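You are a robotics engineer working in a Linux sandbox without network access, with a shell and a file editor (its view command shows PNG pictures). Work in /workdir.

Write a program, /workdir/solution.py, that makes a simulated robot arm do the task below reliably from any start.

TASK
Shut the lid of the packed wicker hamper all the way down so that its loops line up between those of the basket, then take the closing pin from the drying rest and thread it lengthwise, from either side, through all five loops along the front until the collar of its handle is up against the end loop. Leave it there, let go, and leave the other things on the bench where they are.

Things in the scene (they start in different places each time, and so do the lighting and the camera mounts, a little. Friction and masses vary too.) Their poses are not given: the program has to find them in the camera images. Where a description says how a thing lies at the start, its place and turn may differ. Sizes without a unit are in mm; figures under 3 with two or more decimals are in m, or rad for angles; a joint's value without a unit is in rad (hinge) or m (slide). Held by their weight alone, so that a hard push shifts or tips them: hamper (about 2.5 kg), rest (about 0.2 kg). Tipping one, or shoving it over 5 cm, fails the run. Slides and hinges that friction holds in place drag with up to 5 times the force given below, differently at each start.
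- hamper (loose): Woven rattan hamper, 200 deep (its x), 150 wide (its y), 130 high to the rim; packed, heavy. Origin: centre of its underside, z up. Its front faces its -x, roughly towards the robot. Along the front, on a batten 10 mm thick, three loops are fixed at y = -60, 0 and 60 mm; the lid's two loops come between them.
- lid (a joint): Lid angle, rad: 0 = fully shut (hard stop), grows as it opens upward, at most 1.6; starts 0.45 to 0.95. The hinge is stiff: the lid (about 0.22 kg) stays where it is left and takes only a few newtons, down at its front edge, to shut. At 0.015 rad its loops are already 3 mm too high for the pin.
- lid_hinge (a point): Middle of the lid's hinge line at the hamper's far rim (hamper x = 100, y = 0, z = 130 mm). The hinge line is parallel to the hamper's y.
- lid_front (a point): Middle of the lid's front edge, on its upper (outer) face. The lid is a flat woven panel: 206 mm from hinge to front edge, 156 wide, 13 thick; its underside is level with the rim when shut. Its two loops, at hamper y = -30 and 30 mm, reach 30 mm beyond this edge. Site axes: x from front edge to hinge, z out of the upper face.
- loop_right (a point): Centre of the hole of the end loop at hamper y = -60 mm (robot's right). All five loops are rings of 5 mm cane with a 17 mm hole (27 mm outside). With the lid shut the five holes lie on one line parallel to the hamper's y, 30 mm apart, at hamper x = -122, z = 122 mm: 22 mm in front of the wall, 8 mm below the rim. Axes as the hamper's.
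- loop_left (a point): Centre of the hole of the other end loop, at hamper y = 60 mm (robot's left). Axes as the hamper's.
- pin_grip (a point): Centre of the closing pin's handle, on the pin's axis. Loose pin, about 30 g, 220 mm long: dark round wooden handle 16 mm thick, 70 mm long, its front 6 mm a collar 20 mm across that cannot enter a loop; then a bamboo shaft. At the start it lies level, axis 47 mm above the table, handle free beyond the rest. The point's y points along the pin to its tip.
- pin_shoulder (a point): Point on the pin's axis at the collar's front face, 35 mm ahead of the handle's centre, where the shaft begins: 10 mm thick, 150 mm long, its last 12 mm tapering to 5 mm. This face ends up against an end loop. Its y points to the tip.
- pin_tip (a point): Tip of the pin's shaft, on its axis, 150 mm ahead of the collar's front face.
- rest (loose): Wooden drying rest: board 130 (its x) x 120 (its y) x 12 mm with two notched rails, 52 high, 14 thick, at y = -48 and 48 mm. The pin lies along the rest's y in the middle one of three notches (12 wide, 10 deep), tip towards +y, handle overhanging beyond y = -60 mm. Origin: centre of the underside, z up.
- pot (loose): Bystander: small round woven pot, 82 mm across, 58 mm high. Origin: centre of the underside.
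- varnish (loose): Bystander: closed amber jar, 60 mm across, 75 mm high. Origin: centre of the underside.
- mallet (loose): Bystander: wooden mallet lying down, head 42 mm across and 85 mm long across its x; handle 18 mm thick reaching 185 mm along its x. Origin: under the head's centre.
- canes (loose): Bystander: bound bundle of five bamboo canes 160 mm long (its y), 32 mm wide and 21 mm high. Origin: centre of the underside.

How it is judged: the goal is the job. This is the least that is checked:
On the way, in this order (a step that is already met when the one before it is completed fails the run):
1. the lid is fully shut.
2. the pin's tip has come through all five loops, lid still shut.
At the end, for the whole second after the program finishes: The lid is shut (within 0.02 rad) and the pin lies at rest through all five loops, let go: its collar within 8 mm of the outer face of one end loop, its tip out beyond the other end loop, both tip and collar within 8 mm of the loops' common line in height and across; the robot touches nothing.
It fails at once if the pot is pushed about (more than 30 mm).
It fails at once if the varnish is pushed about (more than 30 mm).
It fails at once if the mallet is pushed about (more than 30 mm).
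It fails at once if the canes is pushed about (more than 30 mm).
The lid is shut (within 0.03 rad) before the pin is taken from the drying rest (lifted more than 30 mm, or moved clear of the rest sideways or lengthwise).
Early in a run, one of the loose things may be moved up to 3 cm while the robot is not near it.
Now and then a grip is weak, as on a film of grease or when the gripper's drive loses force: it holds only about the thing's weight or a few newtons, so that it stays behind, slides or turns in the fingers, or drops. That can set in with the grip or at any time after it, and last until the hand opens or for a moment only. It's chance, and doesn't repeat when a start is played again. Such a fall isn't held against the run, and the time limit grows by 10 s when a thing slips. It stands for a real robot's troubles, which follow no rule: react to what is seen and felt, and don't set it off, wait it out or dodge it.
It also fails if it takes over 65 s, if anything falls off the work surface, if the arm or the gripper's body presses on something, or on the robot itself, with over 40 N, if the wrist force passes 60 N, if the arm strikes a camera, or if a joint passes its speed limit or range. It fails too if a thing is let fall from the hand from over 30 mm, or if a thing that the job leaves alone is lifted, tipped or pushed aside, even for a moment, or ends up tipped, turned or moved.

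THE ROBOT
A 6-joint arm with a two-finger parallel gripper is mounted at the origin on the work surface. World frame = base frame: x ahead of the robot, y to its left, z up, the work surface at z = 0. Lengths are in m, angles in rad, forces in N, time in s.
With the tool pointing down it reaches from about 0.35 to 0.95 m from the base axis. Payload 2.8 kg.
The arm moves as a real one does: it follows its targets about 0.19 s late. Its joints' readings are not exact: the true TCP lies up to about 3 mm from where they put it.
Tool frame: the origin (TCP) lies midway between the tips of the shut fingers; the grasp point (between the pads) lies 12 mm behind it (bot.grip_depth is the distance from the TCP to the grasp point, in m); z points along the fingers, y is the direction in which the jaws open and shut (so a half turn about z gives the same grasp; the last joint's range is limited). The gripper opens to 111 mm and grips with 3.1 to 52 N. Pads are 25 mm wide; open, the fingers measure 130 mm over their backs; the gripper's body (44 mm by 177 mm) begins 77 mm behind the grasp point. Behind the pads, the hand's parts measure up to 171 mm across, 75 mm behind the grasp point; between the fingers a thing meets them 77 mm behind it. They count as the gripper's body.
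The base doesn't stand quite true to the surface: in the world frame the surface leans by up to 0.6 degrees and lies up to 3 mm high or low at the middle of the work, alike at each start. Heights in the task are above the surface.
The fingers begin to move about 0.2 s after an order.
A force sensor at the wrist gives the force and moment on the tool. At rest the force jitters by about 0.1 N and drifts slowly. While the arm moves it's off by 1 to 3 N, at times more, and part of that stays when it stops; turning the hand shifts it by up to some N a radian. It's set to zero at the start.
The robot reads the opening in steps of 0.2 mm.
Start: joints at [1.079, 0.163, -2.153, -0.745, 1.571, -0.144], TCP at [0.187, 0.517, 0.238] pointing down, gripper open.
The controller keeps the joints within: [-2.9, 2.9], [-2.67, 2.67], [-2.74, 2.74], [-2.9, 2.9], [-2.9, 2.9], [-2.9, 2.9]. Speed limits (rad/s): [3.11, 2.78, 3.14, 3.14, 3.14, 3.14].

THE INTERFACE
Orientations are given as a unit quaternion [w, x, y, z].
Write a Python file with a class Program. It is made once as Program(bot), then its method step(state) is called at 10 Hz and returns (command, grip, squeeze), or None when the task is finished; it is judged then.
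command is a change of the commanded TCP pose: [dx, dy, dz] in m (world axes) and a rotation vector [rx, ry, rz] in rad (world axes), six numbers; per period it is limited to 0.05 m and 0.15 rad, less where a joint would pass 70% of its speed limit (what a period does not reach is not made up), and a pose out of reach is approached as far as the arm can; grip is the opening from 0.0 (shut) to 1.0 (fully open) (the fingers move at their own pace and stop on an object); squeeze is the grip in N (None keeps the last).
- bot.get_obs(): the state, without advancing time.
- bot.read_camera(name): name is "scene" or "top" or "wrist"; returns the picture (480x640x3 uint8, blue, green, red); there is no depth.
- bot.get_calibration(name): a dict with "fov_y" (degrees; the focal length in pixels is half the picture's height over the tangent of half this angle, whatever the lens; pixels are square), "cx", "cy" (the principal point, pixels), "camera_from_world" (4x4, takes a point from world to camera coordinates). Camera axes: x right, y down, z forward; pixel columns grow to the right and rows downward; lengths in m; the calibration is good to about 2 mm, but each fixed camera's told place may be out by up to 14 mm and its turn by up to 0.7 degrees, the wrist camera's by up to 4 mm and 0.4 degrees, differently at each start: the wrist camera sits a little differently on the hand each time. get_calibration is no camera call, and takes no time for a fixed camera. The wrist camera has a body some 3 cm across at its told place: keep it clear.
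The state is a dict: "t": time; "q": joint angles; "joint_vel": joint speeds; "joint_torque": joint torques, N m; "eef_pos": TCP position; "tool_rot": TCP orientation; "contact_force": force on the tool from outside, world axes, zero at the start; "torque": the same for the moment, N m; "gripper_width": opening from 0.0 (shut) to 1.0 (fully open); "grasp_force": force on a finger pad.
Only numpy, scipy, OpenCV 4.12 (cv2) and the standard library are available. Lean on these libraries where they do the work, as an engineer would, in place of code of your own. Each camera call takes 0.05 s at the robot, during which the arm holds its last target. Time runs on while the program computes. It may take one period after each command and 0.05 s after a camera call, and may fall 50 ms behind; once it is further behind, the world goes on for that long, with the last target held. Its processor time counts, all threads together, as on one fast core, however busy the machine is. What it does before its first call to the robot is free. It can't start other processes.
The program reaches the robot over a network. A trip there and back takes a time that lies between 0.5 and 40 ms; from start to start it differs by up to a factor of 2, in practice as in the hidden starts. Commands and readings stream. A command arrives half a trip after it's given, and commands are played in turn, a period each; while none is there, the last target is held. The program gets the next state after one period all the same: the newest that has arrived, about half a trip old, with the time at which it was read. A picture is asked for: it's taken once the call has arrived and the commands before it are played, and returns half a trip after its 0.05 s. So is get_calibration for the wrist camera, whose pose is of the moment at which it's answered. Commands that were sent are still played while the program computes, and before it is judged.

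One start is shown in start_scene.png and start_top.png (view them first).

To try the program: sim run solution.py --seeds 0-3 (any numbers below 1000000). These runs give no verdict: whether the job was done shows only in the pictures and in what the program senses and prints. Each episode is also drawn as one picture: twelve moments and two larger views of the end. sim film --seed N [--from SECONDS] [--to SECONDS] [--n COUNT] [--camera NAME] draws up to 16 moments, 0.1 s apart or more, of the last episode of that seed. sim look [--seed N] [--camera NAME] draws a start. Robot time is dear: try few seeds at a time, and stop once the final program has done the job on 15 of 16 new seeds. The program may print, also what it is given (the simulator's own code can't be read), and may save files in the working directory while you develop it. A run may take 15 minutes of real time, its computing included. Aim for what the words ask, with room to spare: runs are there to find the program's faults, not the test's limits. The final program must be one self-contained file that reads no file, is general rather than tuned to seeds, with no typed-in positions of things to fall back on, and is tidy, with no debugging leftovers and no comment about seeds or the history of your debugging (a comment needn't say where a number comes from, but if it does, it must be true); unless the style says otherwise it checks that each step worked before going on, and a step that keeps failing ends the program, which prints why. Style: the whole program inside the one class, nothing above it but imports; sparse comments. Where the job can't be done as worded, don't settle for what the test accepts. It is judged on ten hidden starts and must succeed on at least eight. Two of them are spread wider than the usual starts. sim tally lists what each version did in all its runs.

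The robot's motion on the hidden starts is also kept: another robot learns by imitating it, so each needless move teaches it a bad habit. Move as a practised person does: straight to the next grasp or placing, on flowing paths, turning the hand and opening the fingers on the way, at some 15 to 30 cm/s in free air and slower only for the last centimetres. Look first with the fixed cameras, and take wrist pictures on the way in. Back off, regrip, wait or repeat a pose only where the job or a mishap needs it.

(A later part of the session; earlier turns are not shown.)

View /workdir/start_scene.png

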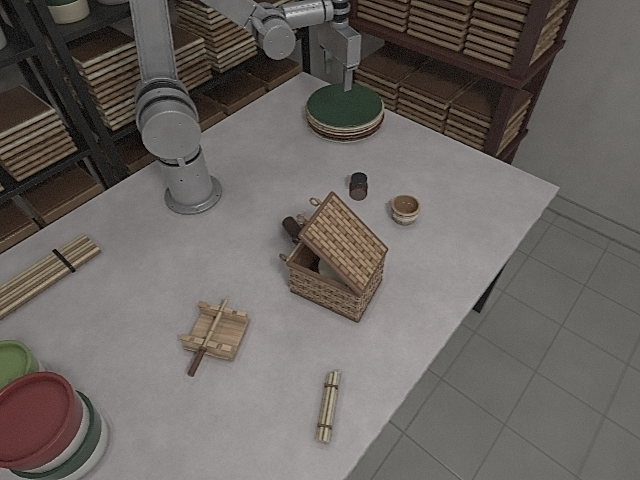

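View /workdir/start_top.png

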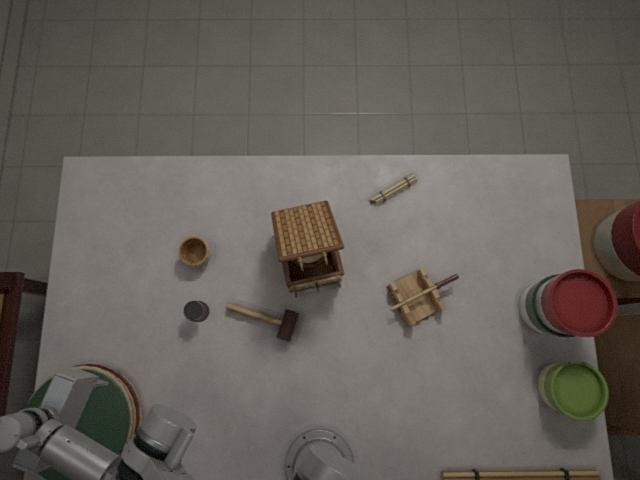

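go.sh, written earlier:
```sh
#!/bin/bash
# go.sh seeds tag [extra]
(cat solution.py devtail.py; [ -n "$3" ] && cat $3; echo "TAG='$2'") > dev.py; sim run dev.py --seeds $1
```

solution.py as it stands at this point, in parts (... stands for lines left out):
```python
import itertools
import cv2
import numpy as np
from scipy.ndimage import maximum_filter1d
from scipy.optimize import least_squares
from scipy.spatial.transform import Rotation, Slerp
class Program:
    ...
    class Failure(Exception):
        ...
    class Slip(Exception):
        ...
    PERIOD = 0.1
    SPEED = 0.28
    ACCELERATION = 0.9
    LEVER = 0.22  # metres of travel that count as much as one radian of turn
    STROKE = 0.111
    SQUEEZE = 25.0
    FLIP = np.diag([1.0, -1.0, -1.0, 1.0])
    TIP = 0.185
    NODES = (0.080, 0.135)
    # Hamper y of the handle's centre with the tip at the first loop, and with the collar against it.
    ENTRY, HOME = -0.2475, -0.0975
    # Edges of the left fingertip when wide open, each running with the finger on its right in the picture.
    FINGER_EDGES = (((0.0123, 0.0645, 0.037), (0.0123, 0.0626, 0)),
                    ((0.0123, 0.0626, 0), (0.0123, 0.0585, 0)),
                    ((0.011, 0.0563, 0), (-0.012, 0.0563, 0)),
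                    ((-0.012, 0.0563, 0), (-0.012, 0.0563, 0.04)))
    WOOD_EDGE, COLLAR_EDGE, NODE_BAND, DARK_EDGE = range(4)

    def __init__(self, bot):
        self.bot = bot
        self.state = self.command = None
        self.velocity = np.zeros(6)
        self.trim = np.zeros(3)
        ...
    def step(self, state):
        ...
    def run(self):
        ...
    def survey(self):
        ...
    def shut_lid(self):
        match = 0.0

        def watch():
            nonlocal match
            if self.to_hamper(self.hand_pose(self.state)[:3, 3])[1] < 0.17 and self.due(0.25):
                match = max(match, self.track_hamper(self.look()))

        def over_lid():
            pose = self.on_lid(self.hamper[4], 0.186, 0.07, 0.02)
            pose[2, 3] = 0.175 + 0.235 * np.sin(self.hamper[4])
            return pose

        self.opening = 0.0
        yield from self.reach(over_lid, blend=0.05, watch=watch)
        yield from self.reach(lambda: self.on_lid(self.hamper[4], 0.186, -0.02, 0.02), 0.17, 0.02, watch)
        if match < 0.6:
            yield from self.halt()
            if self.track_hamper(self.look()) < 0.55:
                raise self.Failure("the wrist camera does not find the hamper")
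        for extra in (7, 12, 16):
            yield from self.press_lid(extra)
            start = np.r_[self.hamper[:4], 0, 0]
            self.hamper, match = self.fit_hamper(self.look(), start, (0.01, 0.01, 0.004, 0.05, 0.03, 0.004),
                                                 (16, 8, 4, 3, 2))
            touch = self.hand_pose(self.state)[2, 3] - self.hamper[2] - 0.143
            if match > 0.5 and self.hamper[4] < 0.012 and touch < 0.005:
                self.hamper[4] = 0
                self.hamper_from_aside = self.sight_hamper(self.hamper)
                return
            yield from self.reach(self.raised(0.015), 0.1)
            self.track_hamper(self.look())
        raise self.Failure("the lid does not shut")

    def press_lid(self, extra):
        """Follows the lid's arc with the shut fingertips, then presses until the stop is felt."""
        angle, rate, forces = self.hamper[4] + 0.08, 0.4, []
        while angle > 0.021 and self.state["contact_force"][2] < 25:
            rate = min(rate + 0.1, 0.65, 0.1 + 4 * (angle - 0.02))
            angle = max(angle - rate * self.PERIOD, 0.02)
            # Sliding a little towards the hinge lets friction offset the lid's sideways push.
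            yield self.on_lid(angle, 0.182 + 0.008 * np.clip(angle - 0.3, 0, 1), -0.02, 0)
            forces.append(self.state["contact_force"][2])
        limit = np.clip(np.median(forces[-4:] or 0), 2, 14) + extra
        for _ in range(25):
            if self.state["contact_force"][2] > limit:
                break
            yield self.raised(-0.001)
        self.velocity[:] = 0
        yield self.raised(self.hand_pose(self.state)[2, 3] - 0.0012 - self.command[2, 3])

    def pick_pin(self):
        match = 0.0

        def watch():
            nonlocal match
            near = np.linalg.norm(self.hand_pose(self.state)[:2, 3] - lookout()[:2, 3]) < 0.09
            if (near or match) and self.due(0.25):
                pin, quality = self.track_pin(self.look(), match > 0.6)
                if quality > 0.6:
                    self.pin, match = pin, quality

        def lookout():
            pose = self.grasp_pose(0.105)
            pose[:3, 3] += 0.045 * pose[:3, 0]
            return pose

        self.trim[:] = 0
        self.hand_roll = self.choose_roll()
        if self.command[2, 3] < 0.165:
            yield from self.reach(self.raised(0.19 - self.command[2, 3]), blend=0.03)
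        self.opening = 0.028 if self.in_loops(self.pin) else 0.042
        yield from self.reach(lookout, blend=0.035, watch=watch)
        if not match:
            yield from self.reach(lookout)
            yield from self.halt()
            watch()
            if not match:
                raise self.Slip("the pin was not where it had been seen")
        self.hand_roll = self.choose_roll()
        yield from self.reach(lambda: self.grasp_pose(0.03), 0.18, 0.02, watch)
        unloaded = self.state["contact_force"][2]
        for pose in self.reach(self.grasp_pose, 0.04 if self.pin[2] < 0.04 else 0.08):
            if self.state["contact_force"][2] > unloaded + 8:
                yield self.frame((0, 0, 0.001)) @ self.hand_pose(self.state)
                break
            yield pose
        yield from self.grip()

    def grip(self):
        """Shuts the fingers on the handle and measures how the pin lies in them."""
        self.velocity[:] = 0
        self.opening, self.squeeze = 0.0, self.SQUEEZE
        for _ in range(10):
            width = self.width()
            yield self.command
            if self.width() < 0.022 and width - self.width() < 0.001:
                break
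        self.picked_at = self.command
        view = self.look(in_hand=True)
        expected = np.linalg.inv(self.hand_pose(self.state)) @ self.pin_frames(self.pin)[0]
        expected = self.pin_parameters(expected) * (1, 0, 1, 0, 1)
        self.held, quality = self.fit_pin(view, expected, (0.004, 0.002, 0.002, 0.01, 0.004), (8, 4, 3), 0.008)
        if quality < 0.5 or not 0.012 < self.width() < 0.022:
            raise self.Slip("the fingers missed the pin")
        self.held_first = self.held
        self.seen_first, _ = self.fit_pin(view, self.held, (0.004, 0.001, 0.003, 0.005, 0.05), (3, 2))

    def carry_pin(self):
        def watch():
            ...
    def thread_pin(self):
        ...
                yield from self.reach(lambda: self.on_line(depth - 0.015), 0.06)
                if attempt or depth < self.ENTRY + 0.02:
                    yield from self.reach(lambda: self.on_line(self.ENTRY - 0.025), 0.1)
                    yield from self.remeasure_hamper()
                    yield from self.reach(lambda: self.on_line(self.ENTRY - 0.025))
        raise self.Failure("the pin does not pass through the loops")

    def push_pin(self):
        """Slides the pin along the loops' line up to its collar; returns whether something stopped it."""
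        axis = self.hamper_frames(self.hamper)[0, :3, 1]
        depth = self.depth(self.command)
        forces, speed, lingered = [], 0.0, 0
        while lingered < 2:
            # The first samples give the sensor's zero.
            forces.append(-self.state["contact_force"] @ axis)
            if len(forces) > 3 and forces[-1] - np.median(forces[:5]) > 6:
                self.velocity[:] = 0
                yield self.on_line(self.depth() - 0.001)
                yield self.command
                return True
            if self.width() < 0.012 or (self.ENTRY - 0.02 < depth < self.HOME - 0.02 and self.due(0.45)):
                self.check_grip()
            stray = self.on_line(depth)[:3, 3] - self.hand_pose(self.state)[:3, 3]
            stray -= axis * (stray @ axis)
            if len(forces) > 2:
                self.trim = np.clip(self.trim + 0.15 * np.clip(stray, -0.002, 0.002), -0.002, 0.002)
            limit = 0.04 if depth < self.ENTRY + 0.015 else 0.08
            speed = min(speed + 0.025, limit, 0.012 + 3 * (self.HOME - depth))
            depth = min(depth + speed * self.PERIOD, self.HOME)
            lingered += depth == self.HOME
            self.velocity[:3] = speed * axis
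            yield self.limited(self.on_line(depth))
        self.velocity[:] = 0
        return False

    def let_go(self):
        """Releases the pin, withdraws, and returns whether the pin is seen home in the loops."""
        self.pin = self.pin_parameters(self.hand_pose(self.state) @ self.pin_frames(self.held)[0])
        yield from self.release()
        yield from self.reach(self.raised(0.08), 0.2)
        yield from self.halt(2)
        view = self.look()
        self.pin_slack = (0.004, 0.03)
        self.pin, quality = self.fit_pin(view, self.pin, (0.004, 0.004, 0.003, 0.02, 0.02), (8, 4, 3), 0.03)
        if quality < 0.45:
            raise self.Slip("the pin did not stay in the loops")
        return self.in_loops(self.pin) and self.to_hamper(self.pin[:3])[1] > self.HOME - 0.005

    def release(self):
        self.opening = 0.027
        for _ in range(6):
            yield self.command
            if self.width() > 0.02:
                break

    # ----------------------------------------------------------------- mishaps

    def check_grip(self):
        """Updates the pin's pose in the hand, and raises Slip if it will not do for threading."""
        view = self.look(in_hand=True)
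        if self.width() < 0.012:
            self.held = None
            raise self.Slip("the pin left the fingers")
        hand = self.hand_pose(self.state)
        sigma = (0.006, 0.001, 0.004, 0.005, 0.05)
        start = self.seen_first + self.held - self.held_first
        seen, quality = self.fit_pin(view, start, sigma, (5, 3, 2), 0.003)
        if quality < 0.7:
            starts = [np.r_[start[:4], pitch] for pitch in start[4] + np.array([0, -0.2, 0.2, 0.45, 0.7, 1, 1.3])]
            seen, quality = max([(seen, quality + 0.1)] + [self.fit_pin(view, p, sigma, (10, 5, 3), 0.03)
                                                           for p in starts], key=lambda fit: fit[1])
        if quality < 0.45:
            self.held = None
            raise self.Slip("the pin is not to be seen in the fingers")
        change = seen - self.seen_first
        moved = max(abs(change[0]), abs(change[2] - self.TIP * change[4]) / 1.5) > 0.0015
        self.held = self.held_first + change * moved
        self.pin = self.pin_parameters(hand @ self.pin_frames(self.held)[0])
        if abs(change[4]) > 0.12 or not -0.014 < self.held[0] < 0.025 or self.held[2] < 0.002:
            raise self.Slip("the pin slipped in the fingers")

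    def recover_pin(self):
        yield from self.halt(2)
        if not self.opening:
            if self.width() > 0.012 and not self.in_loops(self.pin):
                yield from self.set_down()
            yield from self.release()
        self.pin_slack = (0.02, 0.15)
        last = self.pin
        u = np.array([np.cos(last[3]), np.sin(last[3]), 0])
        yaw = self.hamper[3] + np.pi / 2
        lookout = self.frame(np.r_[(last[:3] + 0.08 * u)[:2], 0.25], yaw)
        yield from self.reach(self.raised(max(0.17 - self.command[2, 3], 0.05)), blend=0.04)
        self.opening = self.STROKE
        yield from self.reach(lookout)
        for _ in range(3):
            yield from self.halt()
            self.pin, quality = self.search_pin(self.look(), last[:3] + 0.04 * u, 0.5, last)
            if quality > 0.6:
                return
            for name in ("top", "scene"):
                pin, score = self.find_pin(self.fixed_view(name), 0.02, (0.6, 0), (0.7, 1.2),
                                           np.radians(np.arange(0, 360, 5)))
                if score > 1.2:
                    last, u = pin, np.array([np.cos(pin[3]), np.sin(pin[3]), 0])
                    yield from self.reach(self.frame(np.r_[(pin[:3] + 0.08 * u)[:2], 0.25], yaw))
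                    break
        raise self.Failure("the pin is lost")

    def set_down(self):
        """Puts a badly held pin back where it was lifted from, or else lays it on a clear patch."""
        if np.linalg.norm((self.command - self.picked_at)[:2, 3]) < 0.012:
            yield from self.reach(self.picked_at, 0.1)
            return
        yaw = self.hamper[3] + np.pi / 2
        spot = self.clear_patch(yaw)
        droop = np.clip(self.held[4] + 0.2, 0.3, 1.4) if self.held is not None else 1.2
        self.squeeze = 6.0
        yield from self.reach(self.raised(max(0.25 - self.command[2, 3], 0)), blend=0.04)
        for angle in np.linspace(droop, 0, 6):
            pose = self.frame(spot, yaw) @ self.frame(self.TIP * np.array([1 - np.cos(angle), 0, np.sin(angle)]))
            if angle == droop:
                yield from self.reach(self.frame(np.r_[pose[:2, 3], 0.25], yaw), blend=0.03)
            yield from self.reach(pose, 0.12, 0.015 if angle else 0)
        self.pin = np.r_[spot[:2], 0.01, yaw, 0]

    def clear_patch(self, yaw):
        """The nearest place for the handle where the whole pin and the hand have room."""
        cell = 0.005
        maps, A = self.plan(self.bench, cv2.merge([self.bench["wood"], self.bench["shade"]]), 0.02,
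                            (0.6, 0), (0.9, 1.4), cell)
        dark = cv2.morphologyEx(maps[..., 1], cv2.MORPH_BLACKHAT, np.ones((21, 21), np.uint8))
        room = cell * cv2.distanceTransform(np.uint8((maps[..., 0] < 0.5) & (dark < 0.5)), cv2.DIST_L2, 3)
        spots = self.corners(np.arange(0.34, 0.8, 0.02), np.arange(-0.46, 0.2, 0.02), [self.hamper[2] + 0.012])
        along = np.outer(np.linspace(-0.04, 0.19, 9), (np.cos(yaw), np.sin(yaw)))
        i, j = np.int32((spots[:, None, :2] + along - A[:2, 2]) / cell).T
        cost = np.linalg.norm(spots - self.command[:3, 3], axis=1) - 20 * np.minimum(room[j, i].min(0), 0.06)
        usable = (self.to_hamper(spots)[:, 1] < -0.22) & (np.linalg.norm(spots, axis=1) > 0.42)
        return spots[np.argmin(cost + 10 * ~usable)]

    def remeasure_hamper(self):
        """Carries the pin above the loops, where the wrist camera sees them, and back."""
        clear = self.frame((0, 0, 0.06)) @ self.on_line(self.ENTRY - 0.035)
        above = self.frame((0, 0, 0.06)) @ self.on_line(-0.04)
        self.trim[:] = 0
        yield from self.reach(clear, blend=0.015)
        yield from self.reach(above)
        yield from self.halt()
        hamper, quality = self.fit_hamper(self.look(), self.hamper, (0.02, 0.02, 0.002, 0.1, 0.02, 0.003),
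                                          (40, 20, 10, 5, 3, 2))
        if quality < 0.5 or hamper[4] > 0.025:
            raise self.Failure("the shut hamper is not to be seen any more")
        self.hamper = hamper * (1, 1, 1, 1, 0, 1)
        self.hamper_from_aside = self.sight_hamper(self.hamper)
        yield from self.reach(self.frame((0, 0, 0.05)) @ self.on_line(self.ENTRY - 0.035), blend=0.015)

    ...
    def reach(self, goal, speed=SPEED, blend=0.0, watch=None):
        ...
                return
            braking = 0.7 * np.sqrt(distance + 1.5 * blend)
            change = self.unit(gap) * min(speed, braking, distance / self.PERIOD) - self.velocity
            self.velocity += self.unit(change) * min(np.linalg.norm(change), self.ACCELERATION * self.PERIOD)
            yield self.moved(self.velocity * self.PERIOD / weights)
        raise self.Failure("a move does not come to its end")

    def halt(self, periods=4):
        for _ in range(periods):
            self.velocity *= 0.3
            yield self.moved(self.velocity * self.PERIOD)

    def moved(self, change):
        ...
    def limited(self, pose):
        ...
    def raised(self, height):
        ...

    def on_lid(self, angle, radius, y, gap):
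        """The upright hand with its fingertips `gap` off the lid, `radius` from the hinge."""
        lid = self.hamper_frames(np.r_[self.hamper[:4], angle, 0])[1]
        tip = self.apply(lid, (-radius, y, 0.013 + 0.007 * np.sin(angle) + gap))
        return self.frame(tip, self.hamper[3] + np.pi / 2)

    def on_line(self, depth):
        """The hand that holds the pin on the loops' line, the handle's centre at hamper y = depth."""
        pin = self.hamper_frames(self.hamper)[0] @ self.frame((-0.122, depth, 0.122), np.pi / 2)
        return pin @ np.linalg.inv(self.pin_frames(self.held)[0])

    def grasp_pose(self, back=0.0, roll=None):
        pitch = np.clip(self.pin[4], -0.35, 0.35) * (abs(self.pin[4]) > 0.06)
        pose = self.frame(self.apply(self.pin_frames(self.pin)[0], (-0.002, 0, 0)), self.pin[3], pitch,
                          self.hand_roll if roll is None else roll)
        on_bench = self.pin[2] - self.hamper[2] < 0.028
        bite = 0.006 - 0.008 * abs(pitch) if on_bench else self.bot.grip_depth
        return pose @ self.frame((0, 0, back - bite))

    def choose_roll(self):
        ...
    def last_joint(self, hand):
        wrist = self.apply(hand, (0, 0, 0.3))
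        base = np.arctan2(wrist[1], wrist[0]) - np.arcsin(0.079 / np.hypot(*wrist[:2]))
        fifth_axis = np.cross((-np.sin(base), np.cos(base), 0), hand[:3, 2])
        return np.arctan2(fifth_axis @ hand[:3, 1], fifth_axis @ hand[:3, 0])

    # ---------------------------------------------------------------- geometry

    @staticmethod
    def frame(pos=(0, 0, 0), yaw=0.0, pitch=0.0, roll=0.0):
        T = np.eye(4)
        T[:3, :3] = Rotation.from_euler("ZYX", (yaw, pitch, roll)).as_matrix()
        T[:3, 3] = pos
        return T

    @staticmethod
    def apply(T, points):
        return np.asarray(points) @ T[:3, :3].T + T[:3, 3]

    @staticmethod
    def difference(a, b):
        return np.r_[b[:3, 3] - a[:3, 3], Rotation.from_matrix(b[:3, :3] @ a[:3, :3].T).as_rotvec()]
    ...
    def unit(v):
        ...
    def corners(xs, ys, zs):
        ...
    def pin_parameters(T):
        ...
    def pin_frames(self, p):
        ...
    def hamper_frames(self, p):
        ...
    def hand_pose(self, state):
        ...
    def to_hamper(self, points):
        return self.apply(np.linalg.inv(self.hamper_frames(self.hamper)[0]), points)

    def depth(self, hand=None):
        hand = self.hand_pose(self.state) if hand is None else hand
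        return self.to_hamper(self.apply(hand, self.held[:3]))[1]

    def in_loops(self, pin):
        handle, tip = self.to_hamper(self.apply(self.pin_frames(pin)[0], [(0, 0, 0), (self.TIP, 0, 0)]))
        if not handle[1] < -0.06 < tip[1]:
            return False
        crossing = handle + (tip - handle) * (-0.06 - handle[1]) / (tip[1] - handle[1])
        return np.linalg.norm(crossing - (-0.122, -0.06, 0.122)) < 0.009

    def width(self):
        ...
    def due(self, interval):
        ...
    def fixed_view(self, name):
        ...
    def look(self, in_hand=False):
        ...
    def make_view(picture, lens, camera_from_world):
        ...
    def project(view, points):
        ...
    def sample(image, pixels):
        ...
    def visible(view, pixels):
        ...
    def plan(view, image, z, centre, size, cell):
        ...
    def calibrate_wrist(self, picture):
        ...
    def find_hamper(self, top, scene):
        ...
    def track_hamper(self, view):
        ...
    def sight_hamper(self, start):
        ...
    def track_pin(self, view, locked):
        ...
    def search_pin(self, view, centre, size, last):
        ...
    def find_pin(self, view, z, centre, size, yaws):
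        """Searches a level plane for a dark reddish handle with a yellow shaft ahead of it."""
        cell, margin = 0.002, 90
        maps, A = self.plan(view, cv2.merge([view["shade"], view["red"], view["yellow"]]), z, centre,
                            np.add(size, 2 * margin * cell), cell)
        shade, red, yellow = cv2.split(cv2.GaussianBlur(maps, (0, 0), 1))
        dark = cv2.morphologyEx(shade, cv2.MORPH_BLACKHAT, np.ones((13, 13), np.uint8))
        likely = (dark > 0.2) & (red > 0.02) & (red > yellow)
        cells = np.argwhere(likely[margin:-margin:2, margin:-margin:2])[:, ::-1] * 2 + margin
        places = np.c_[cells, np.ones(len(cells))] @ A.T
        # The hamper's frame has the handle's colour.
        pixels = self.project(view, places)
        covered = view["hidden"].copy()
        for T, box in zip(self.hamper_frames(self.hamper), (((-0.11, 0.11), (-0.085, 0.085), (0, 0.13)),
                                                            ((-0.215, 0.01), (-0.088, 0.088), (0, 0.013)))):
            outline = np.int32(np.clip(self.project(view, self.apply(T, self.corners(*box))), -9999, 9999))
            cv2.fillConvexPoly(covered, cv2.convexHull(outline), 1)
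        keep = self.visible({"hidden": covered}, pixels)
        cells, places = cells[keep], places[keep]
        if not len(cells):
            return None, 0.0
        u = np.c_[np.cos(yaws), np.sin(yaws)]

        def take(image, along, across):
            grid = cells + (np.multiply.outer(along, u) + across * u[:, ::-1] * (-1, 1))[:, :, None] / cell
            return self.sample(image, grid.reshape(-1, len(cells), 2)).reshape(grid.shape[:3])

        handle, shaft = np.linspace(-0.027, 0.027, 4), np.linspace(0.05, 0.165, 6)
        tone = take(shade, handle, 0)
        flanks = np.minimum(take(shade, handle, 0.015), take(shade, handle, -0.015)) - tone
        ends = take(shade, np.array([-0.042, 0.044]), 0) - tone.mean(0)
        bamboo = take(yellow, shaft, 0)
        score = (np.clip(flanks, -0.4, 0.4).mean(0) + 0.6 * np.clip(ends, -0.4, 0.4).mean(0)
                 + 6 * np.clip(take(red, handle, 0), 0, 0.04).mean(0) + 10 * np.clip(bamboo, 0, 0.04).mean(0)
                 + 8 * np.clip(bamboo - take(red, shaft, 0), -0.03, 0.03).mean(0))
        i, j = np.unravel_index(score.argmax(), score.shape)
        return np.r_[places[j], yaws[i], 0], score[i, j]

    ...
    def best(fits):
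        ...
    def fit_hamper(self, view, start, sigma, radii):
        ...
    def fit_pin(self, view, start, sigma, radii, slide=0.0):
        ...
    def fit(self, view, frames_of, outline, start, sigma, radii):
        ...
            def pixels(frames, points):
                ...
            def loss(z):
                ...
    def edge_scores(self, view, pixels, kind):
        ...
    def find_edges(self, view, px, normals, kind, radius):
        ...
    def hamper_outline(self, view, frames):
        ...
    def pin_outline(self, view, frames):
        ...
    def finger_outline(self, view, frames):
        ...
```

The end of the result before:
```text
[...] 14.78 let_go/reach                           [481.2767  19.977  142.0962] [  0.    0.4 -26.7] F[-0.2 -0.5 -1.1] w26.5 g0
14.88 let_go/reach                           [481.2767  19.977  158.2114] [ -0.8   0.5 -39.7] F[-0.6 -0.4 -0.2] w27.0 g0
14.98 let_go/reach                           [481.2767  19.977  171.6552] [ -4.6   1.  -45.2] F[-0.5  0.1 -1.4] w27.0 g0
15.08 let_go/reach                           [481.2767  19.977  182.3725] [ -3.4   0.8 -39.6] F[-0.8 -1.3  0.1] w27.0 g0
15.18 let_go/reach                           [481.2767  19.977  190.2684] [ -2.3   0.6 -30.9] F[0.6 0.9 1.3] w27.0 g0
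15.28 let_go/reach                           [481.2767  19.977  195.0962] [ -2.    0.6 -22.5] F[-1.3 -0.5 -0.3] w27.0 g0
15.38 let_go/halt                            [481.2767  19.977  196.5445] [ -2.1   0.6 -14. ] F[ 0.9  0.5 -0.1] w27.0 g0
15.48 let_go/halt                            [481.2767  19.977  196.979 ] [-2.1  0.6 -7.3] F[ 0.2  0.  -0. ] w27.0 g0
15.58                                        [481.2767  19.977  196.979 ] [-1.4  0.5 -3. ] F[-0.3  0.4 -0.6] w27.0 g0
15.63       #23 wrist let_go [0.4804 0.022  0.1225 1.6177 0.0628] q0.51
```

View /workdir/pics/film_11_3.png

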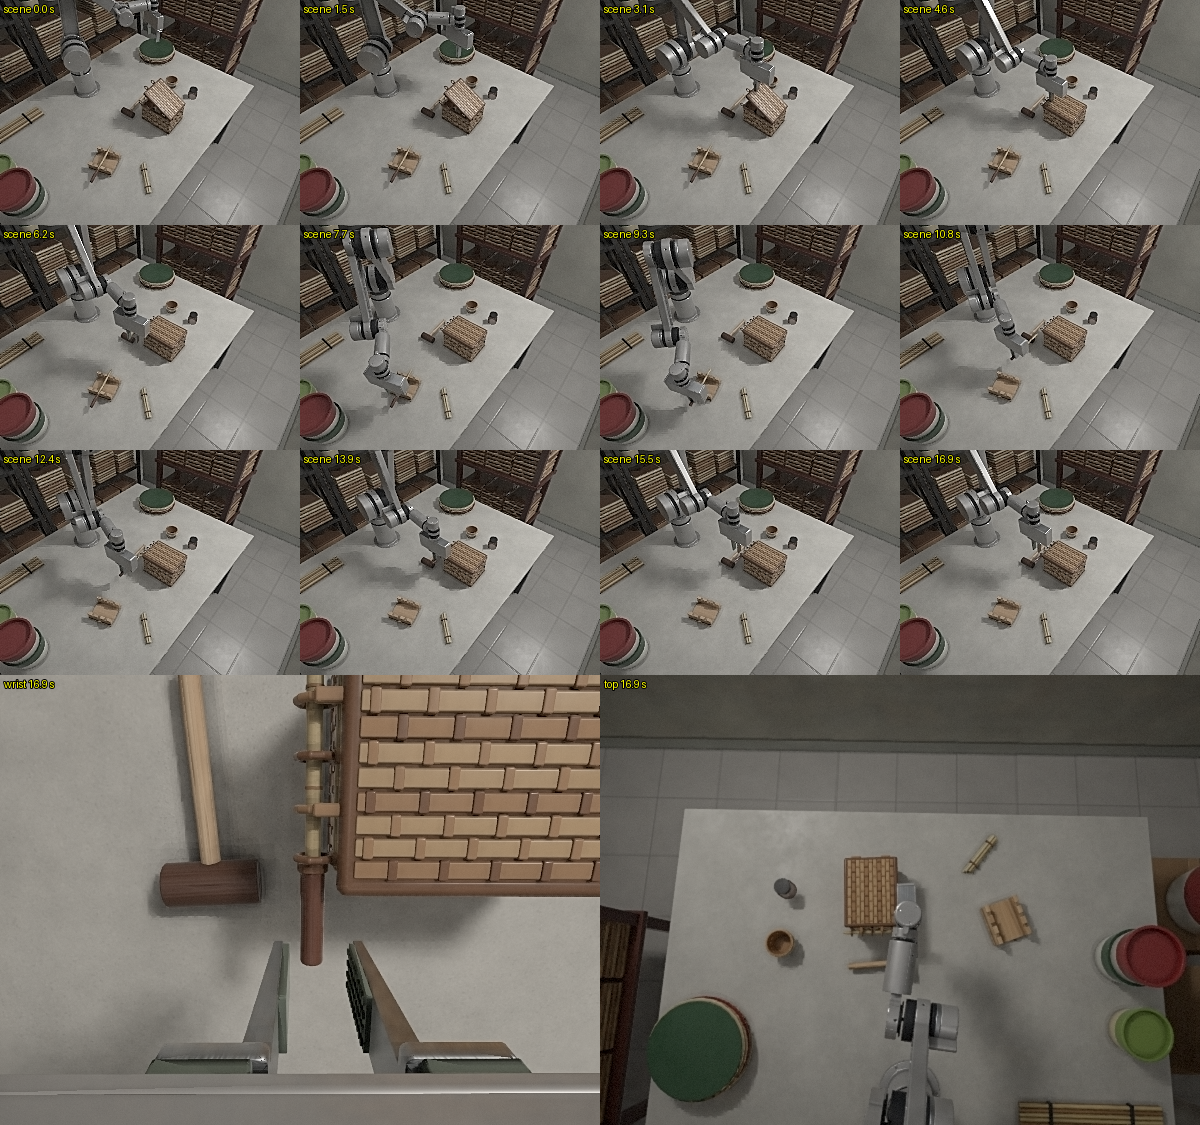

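```bash
cd /workdir; python3 - <<'E'
s=open('solution.py').read()
def rep(a,b,n=1):
    global s
    assert s.count(a)>=1,a
    s=s.replace(a,b)
def between(a,b,new):
    global s
    i=s.index(a);j=s.index(b,i);s=s[:i]+new+s[j:]
rep('''        while angle > 0.021 and''','''        while angle > 0.013 and''')
rep("0.1 + 4 * (angle - 0.02))","0.08 + 3.5 * (angle - 0.012))")
rep("self.PERIOD, 0.02)\n","self.PERIOD, 0.012)\n")
rep("self.track_pin(self.look(), match > 0.6)","self.track_pin(self.look(for_pin=True), match > 0.6)")
rep("else 0.042","else 0.038")
between('''        unloaded = self.state["contact_force"][2]
''',"        yield from self.grip()\n\n    def grip",'''        yield from self.lower(self.grasp_pose, 0.04 if self.pin[2] < 0.04 else 0.08)
''')
between("        view = self.look(in_hand=True)\n        expected","    def push_pin",'''        view = self.in_hand(self.look(for_pin=True))
        expected = np.linalg.inv(self.hand_pose(self.state)) @ self.pin_frames(self.pin)[0]
        expected = self.pin_parameters(expected) * (1, 0, 1, 0, 1)
        sigma = (0.004, 0.002, 0.002, 0.01, min(self.pin_slack[1], 0.02))
        self.held, quality = self.fit_pin(view, expected, sigma, (8, 4, 3), 0.008)
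        if quality < 0.5 or not 0.012 < self.width() < 0.022:
            raise self.Slip("the fingers missed the pin")
        self.held_first = self.held
        self.seen_first, _ = self.fit_pin(view, self.held, self.IN_HAND_SIGMA, (3, 2))

    def carry_pin(self):
        def watch(tolerance=0.12):
            if self.width() < 0.012 or self.due(0.3):
                self.check_grip(tolerance)

        def loops(hamper):
            return self.apply(self.hamper_frames(hamper)[0], [(-0.122, y, 0.122) for y in (-0.06, 0.06)])

        yield from self.reach(self.raised(max(0.065, 0.11 - self.pin[2])), 0.14, 0.025, lambda: watch(0.05))
        # Draw back first if turning the pin could swing its tip into the hamper.
        overlap = self.to_hamper(self.command[:3, 3])[1] - self.ENTRY + 0.03
        if overlap > 0:
            back = self.frame(-overlap * self.hamper_frames(self.hamper)[0, :3, 1]) @ self.raised(0.03)
            yield from self.reach(back, blend=0.02, watch=watch)
        shift = loops(self.sight_hamper(self.hamper_from_aside)) - loops(self.hamper_from_aside)
        if np.linalg.norm(shift, axis=1).max() > 0.005:
            print("The hamper has moved; measuring it again")
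            self.hamper[:2] += shift.mean(0)[:2]
            yield from self.remeasure_hamper(watch)
        yield from self.reach(lambda: self.on_line(self.ENTRY - 0.025), blend=0.004, watch=watch)

    def thread_pin(self):
        for attempt in range(4):
            blocked = yield from self.push_pin()
            self.check_grip()
            depth = self.depth()
            if depth > self.HOME - 0.003:
                return
            print(f"The pin {'was stopped' if blocked else 'slid back'} {1000 * (self.HOME - depth):.0f} mm short")
            if depth > self.HOME - 0.025 and self.held[0] < -0.003:
                yield from self.release()
                self.pin_slack = (0.004, 0.02)
                self.pin = self.pin_parameters(self.on_axis(depth, -0.003))
                self.hand_roll = 0
                yield from self.reach(self.grasp_pose, 0.06)
                yield from self.grip()
            elif blocked and attempt == 0 and depth > self.ENTRY + 0.015:
                yield from self.reach(self.on_line(depth - 0.012), 0.06)
            elif blocked:
                yield from self.reach(self.on_line(self.ENTRY - 0.025), 0.1)
                yield from self.remeasure_hamper(lambda: self.due(0.3) and self.check_grip())
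                yield from self.reach(lambda: self.on_line(self.ENTRY - 0.025))
        raise self.Failure("the pin does not pass through the loops")

''')
between("            if self.width() < 0.012 or (self.ENTRY - 0.02","            stray = self.on_line",'''            if self.width() < 0.012 or (depth < self.HOME - 0.02 and self.due(0.25 if depth < self.ENTRY else 0.45)):
                fingers = depth - self.held[0]
                self.check_grip()
                depth = fingers + self.held[0]
''')
between("            limit = 0.04 if","            self.velocity[:3] = speed",'''            # Fingers that have slid towards the collar stop short of the lid's corner.
            end = self.HOME + min(0, self.held[0] + 0.002)
            speed = min(speed + 0.025, 0.045 if depth < self.ENTRY + 0.015 else 0.08, 0.015 + 3 * abs(end - depth))
            depth = min(depth + speed * self.PERIOD, end)
            lingered += depth == end
''')
between("        self.pin = self.pin_parameters(self.hand_pose(self.state) @ self.pin_frames(self.held)[0])","    def release",'''        self.pin = self.pin_parameters(self.on_axis(self.depth(), -0.003))
        yield from self.release()
        yield from self.reach(self.raised(0.07), 0.2)
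        yield from self.halt(2)
        self.pin_slack = (0.004, 0.02)
        self.pin, quality = self.fit_pin(self.look(for_pin=True), self.pin, (0.004, 0.004, 0.002, 0.02, 0.01),
                                         (8, 4, 3), 0.03)
        if quality < 0.4 or not self.in_loops(self.pin):
            raise self.Slip("the pin did not stay in the loops")
        return self.to_hamper(self.pin[:3])[1] > self.HOME - 0.005

''')
between("    def check_grip","    def recover_pin",'''    def check_grip(self, tolerance=0.12):
        """Updates the pin's pose in the hand, and raises Slip if it will not do for threading."""
        view = self.in_hand(self.look(for_pin=True))
        if self.width() < 0.012:
            raise self.Slip("the pin left the fingers")
        threading = self.in_loops(self.held_pin())
        start = self.seen_first + self.held - self.held_first
        seen, quality = self.fit_pin(view, start, self.IN_HAND_SIGMA, (5, 3, 2), 0.02 if threading else 0.004)
        if quality < (0.55 if threading else 0.72):
            starts = [start + (0, 0, 0, 0, turn) for turn in (0, -0.2, 0.2, 0.45, 0.7, 1, 1.3)]
            seen, quality = self.best([(seen, quality + 0.1)] + [
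                self.fit_pin(view, p, self.IN_HAND_SIGMA, (10, 5, 3), 0.03) for p in starts])
        if quality < 0.45:
            raise self.Slip("the pin is not to be seen in the fingers")
        change = seen - self.seen_first
        slipped = abs(change[4]) > tolerance or not -0.022 < seen[0] < 0.025
        if threading and not slipped:
            # The loops guide the pin now: only its slide in the fingers matters.
            self.held = np.r_[self.held_first[0] + change[0], self.held[1:]]
        else:
            drift = max(abs(change[0]), abs(change[2] - self.TIP * change[4]))
            self.held = self.held_first + change * np.clip(drift / 0.002 - 0.5, 0, 1)
        self.pin = self.held_pin()
        if slipped:
            raise self.Slip("the pin slipped in the fingers")

''')
between("        yield from self.halt(2)\n        if not self.opening","        self.pin_slack = (0.02, 0.15)",'''        yield from self.halt(2)
        if not self.opening:
            yield from self.set_down()
            yield from self.release()
''')
rep("self.search_pin(self.look(),","self.search_pin(self.look(for_pin=True),")
between("        if np.linalg.norm((self.command - self.picked_at)","    def clear_patch",'''        if self.width() < 0.012:
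            return
        if np.linalg.norm((self.hand_pose(self.state) - self.picked_at)[:2, 3]) < 0.015:
            yield from self.lower(self.picked_at, 0.1)
            return
        yaw = self.hamper[3] + np.pi / 2
        spot = self.clear_patch(yaw)
        droop = np.clip(self.held[4] + 0.3, 0.4, 1.4)
        # The handle swings down about the tip, so that a drooping pin is turned level by the bench.
        path = [self.frame(spot, yaw) @ self.frame(self.TIP * np.array([1 - np.cos(a), 0, np.sin(a)]))
                for a in np.linspace(droop, 0, 6)]
        overlap = max(self.depth(self.command) - self.ENTRY + 0.02, 0)
        clear = self.frame(-overlap * self.hamper_frames(self.hamper)[0, :3, 1]) @ self.command
        height = 0.08 + self.TIP * np.sin(droop)
        for pose, speed, blend in ((clear, 0.1, 0.005),
                                   (self.frame((0, 0, max(height - clear[2, 3], 0))) @ clear, 0.2, 0.03),
                                   (self.frame(np.r_[path[0][:2, 3], height], yaw), 0.2, 0.03),
                                   *((pose, 0.12, 0.015) for pose in path)):
            for command in self.reach(pose, speed, blend):
                if self.width() < 0.012:
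                    return
                self.pin = self.held_pin()
                yield command
        self.squeeze = 6.0
        yield from self.lower(path[-1], 0.05)
        self.pin = np.r_[spot[:2], 0.01, yaw, 0]

''')
between("    def remeasure_hamper","        yield from self.halt()\n        hamper, quality",'''    def remeasure_hamper(self, watch):
        """Carries the pin above the lid, where the wrist camera sees the loops, and back."""
        clear = self.frame((0, 0, 0.06)) @ self.on_line(self.ENTRY - 0.035)
        above = self.frame((0, 0, 0.06)) @ self.on_line(-0.03) @ self.frame((0, -0.04, 0))
        self.trim[:] = 0
        yield from self.reach(clear, blend=0.015, watch=watch)
        yield from self.reach(above, watch=watch)
''')
rep("self.on_line(self.ENTRY - 0.035), blend=0.015)\n","self.on_line(self.ENTRY - 0.035), 0.2, 0.015, watch)\n")
rep('''    def halt(self''','''    def lower(self, goal, speed):
        """Like reach, but stops early on touching something below."""
        unloaded = self.state["contact_force"][2]
        for pose in self.reach(goal, speed):
            if self.state["contact_force"][2] > unloaded + 8:
                self.velocity[:] = 0
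                yield self.frame((0, 0, 0.001)) @ self.hand_pose(self.state)
                return
            yield pose

    def halt(self''')
between("    def on_line","    def grasp_pose",'''    def on_axis(self, depth, rise=0.0):
        """The pin on the loops' line, its handle's centre at hamper y = depth."""
        return self.hamper_frames(self.hamper)[0] @ self.frame((-0.122, depth, 0.122 + rise), np.pi / 2)

    def on_line(self, depth):
        """The hand that holds the pin there."""
        return self.on_axis(depth) @ np.linalg.inv(self.pin_frames(self.held)[0])

''')
rep('''    def in_loops''','''    def held_pin(self):
        return self.pin_parameters(self.hand_pose(self.state) @ self.pin_frames(self.held)[0])

    def in_loops''')
between("    def look(","    @staticmethod\n    def make_view",'''    def look(self, for_pin=False):
        """A wrist picture with the gripper masked out, and the loops too if it is for the pin."""
        before = self.bot.get_obs()
        view = self.make_view(self.bot.read_camera("wrist"), self.lens, self.mount)
        self.state = self.bot.get_obs()
        self.last_look = self.state["t"]
        for side in (-1, 1):
            for x, ys, zs in ((0.014, (0, 0.012), (-0.002, 0.075)), (0.008, (0, 0.04), (0.067, 0.09))):
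                self.hide(view, self.corners((-x, x), side * (self.width() / 2 + np.array(ys)), zs))
        view["hidden"][int(self.project(view, np.array([0.017, 0, 0.089]))[1]):] = 1
        # The picture is from the start of the call's 0.05 s.
        share = np.clip(1 - 0.05 / max(self.state["t"] - before["t"], 0.05), 0, 1)
        a, b = self.hand_pose(before), self.hand_pose(self.state)
        hand = a + share * (b - a)
        hand[:3, :3] = Slerp((0, 1), Rotation.from_matrix([a[:3, :3], b[:3, :3]]))(share).as_matrix()
        view = {**self.seen_from(view, hand), "hand": hand}
        for y in np.linspace(-0.06, 0.06, 5) if for_pin else ():
            loop = self.corners((-0.136, -0.108), (y - 0.004, y + 0.004), (0.12, 0.139))
            self.hide(view, self.apply(self.hamper_frames(self.hamper)[0], loop))
        return view

    def seen_from(self, view, pose):
        return {**view, "P": view["P"] @ np.linalg.inv(pose), "eye": self.apply(pose, view["eye"])}

    def in_hand(self, view):
        return self.seen_from(view, np.linalg.inv(view["hand"]))

    def hide(self, view, corners):
        if (corners @ view["P"][2, :3] + view["P"][2, 3]).min() > 0.02:
            cv2.fillConvexPoly(view["hidden"], cv2.convexHull(np.int32(self.project(view, corners))), 1)

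''')
between('''        pixels = self.project(view, places)''',"        cells, places = cells[keep]",'''        view = {**view, "hidden": view["hidden"].copy()}
        body, lid = self.hamper_frames(self.hamper)
        self.hide(view, self.apply(body, self.corners((-0.11, 0.11), (-0.085, 0.085), (0, 0.13))))
        self.hide(view, self.apply(lid, self.corners((-0.215, 0.01), (-0.088, 0.088), (0, 0.013))))
        keep = self.visible(view, self.project(view, places))
''')
rep("    WOOD_EDGE, COLLAR_EDGE","    IN_HAND_SIGMA = (0.006, 0.001, 0.003, 0.005, 0.05)\n    WOOD_EDGE, COLLAR_EDGE")
open('solution.py','w').write(s)
E
./go.sh 0-2 b; ./go.sh 4-6 b
```

```text
seed 0: ran (24.03 s, 0.21 s of it while the program computed)
  peaks (forces smoothed over 0.04 s; joint_speed as a share of its limit): {'wrist_N': 25.83, 'joint_speed': 0.34}
  printed:
    The hamper has moved; measuring it again
    Done at 22.7 s
    file 589_98_b hamper [ 0.5894  0.0764  0.0031 -0.3126  0.     -0.0012] pin in hamper [-122.1592  -62.7291  120.4046 -120.7826   87.2642  120.0638] roll 0
seed 1: ran (20.34 s, 0.28 s of it while the program computed)
  peaks (forces smoothed over 0.04 s; joint_speed as a share of its limit): {'wrist_N': 27.14, 'joint_speed': 0.27}
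  printed:
    At 8.1 s the pin was not where it had been seen; taking it again
    Done at 19.0 s
    file 609_99_b hamper [ 0.6313  0.0784  0.0032  0.2683  0.     -0.0006] pin in hamper [-122.3195  -63.1396  120.1223 -122.571    86.8596  119.6905] roll 0
seed 2: ran (26.0 s, 0.3 s of it while the program computed)
  peaks (forces smoothed over 0.04 s; joint_speed as a share of its limit): {'wrist_N': 24.7, 'joint_speed': 0.41}
  printed:
    At 10.2 s the pin slipped in the fingers; taking it again
    Done at 24.7 s
    file 607_116_b hamper [ 0.6145  0.1174  0.0039 -0.2649  0.     -0.0017] pin in hamper [-121.0111  -62.5618  119.3768 -119.36     87.429   119.2182] roll 0
seed 0 drawn, picture: /workdir/pics/film_14_0.png
seed 1 drawn, picture: /workdir/pics/film_14_1.png
seed 2 drawn, picture: /workdir/pics/film_14_2.png
3 run
seed 4: ran (17.95 s, 0.12 s of it while the program computed)
  peaks (forces smoothed over 0.04 s; joint_speed as a share of its limit): {'wrist_N': 21.66, 'joint_speed': 0.29}
  printed:
    Done at 16.6 s
    file 593_24_b hamper [ 0.6208  0.0117  0.003  -0.2527  0.     -0.0008] pin in hamper [-121.0969  -63.2437  120.2024 -120.1353   86.7526  119.7723] roll 0
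seed 5: stopped at 6.70 s: the force at the wrist passed 60 N (6.7 s, 0.12 s of it while the program computed)
  peaks (forces smoothed over 0.04 s; joint_speed as a share of its limit): {'wrist_N': 60.35, 'joint_speed': 0.22}
seed 6: ran (11.12 s, 0.24 s of it while the program computed)
  peaks (forces smoothed over 0.04 s; joint_speed as a share of its limit): {'wrist_N': 29.17, 'joint_speed': 0.21}
  printed:
    Stopped at 9.7 s: the lid does not shut
    file 572_176_b hamper [ 0.5739  0.1663  0.0095 -0.0697 -0.002  -0.0001] pin in hamper [ -71.2638 -385.7842   37.4143 -107.539  -240.2366   37.4355] roll 0
seed 4 drawn, picture: /workdir/pics/film_17_4.png
seed 5 drawn, picture: /workdir/pics/film_17_5.png
seed 6 drawn, picture: /workdir/pics/film_17_6.png
3 run
```

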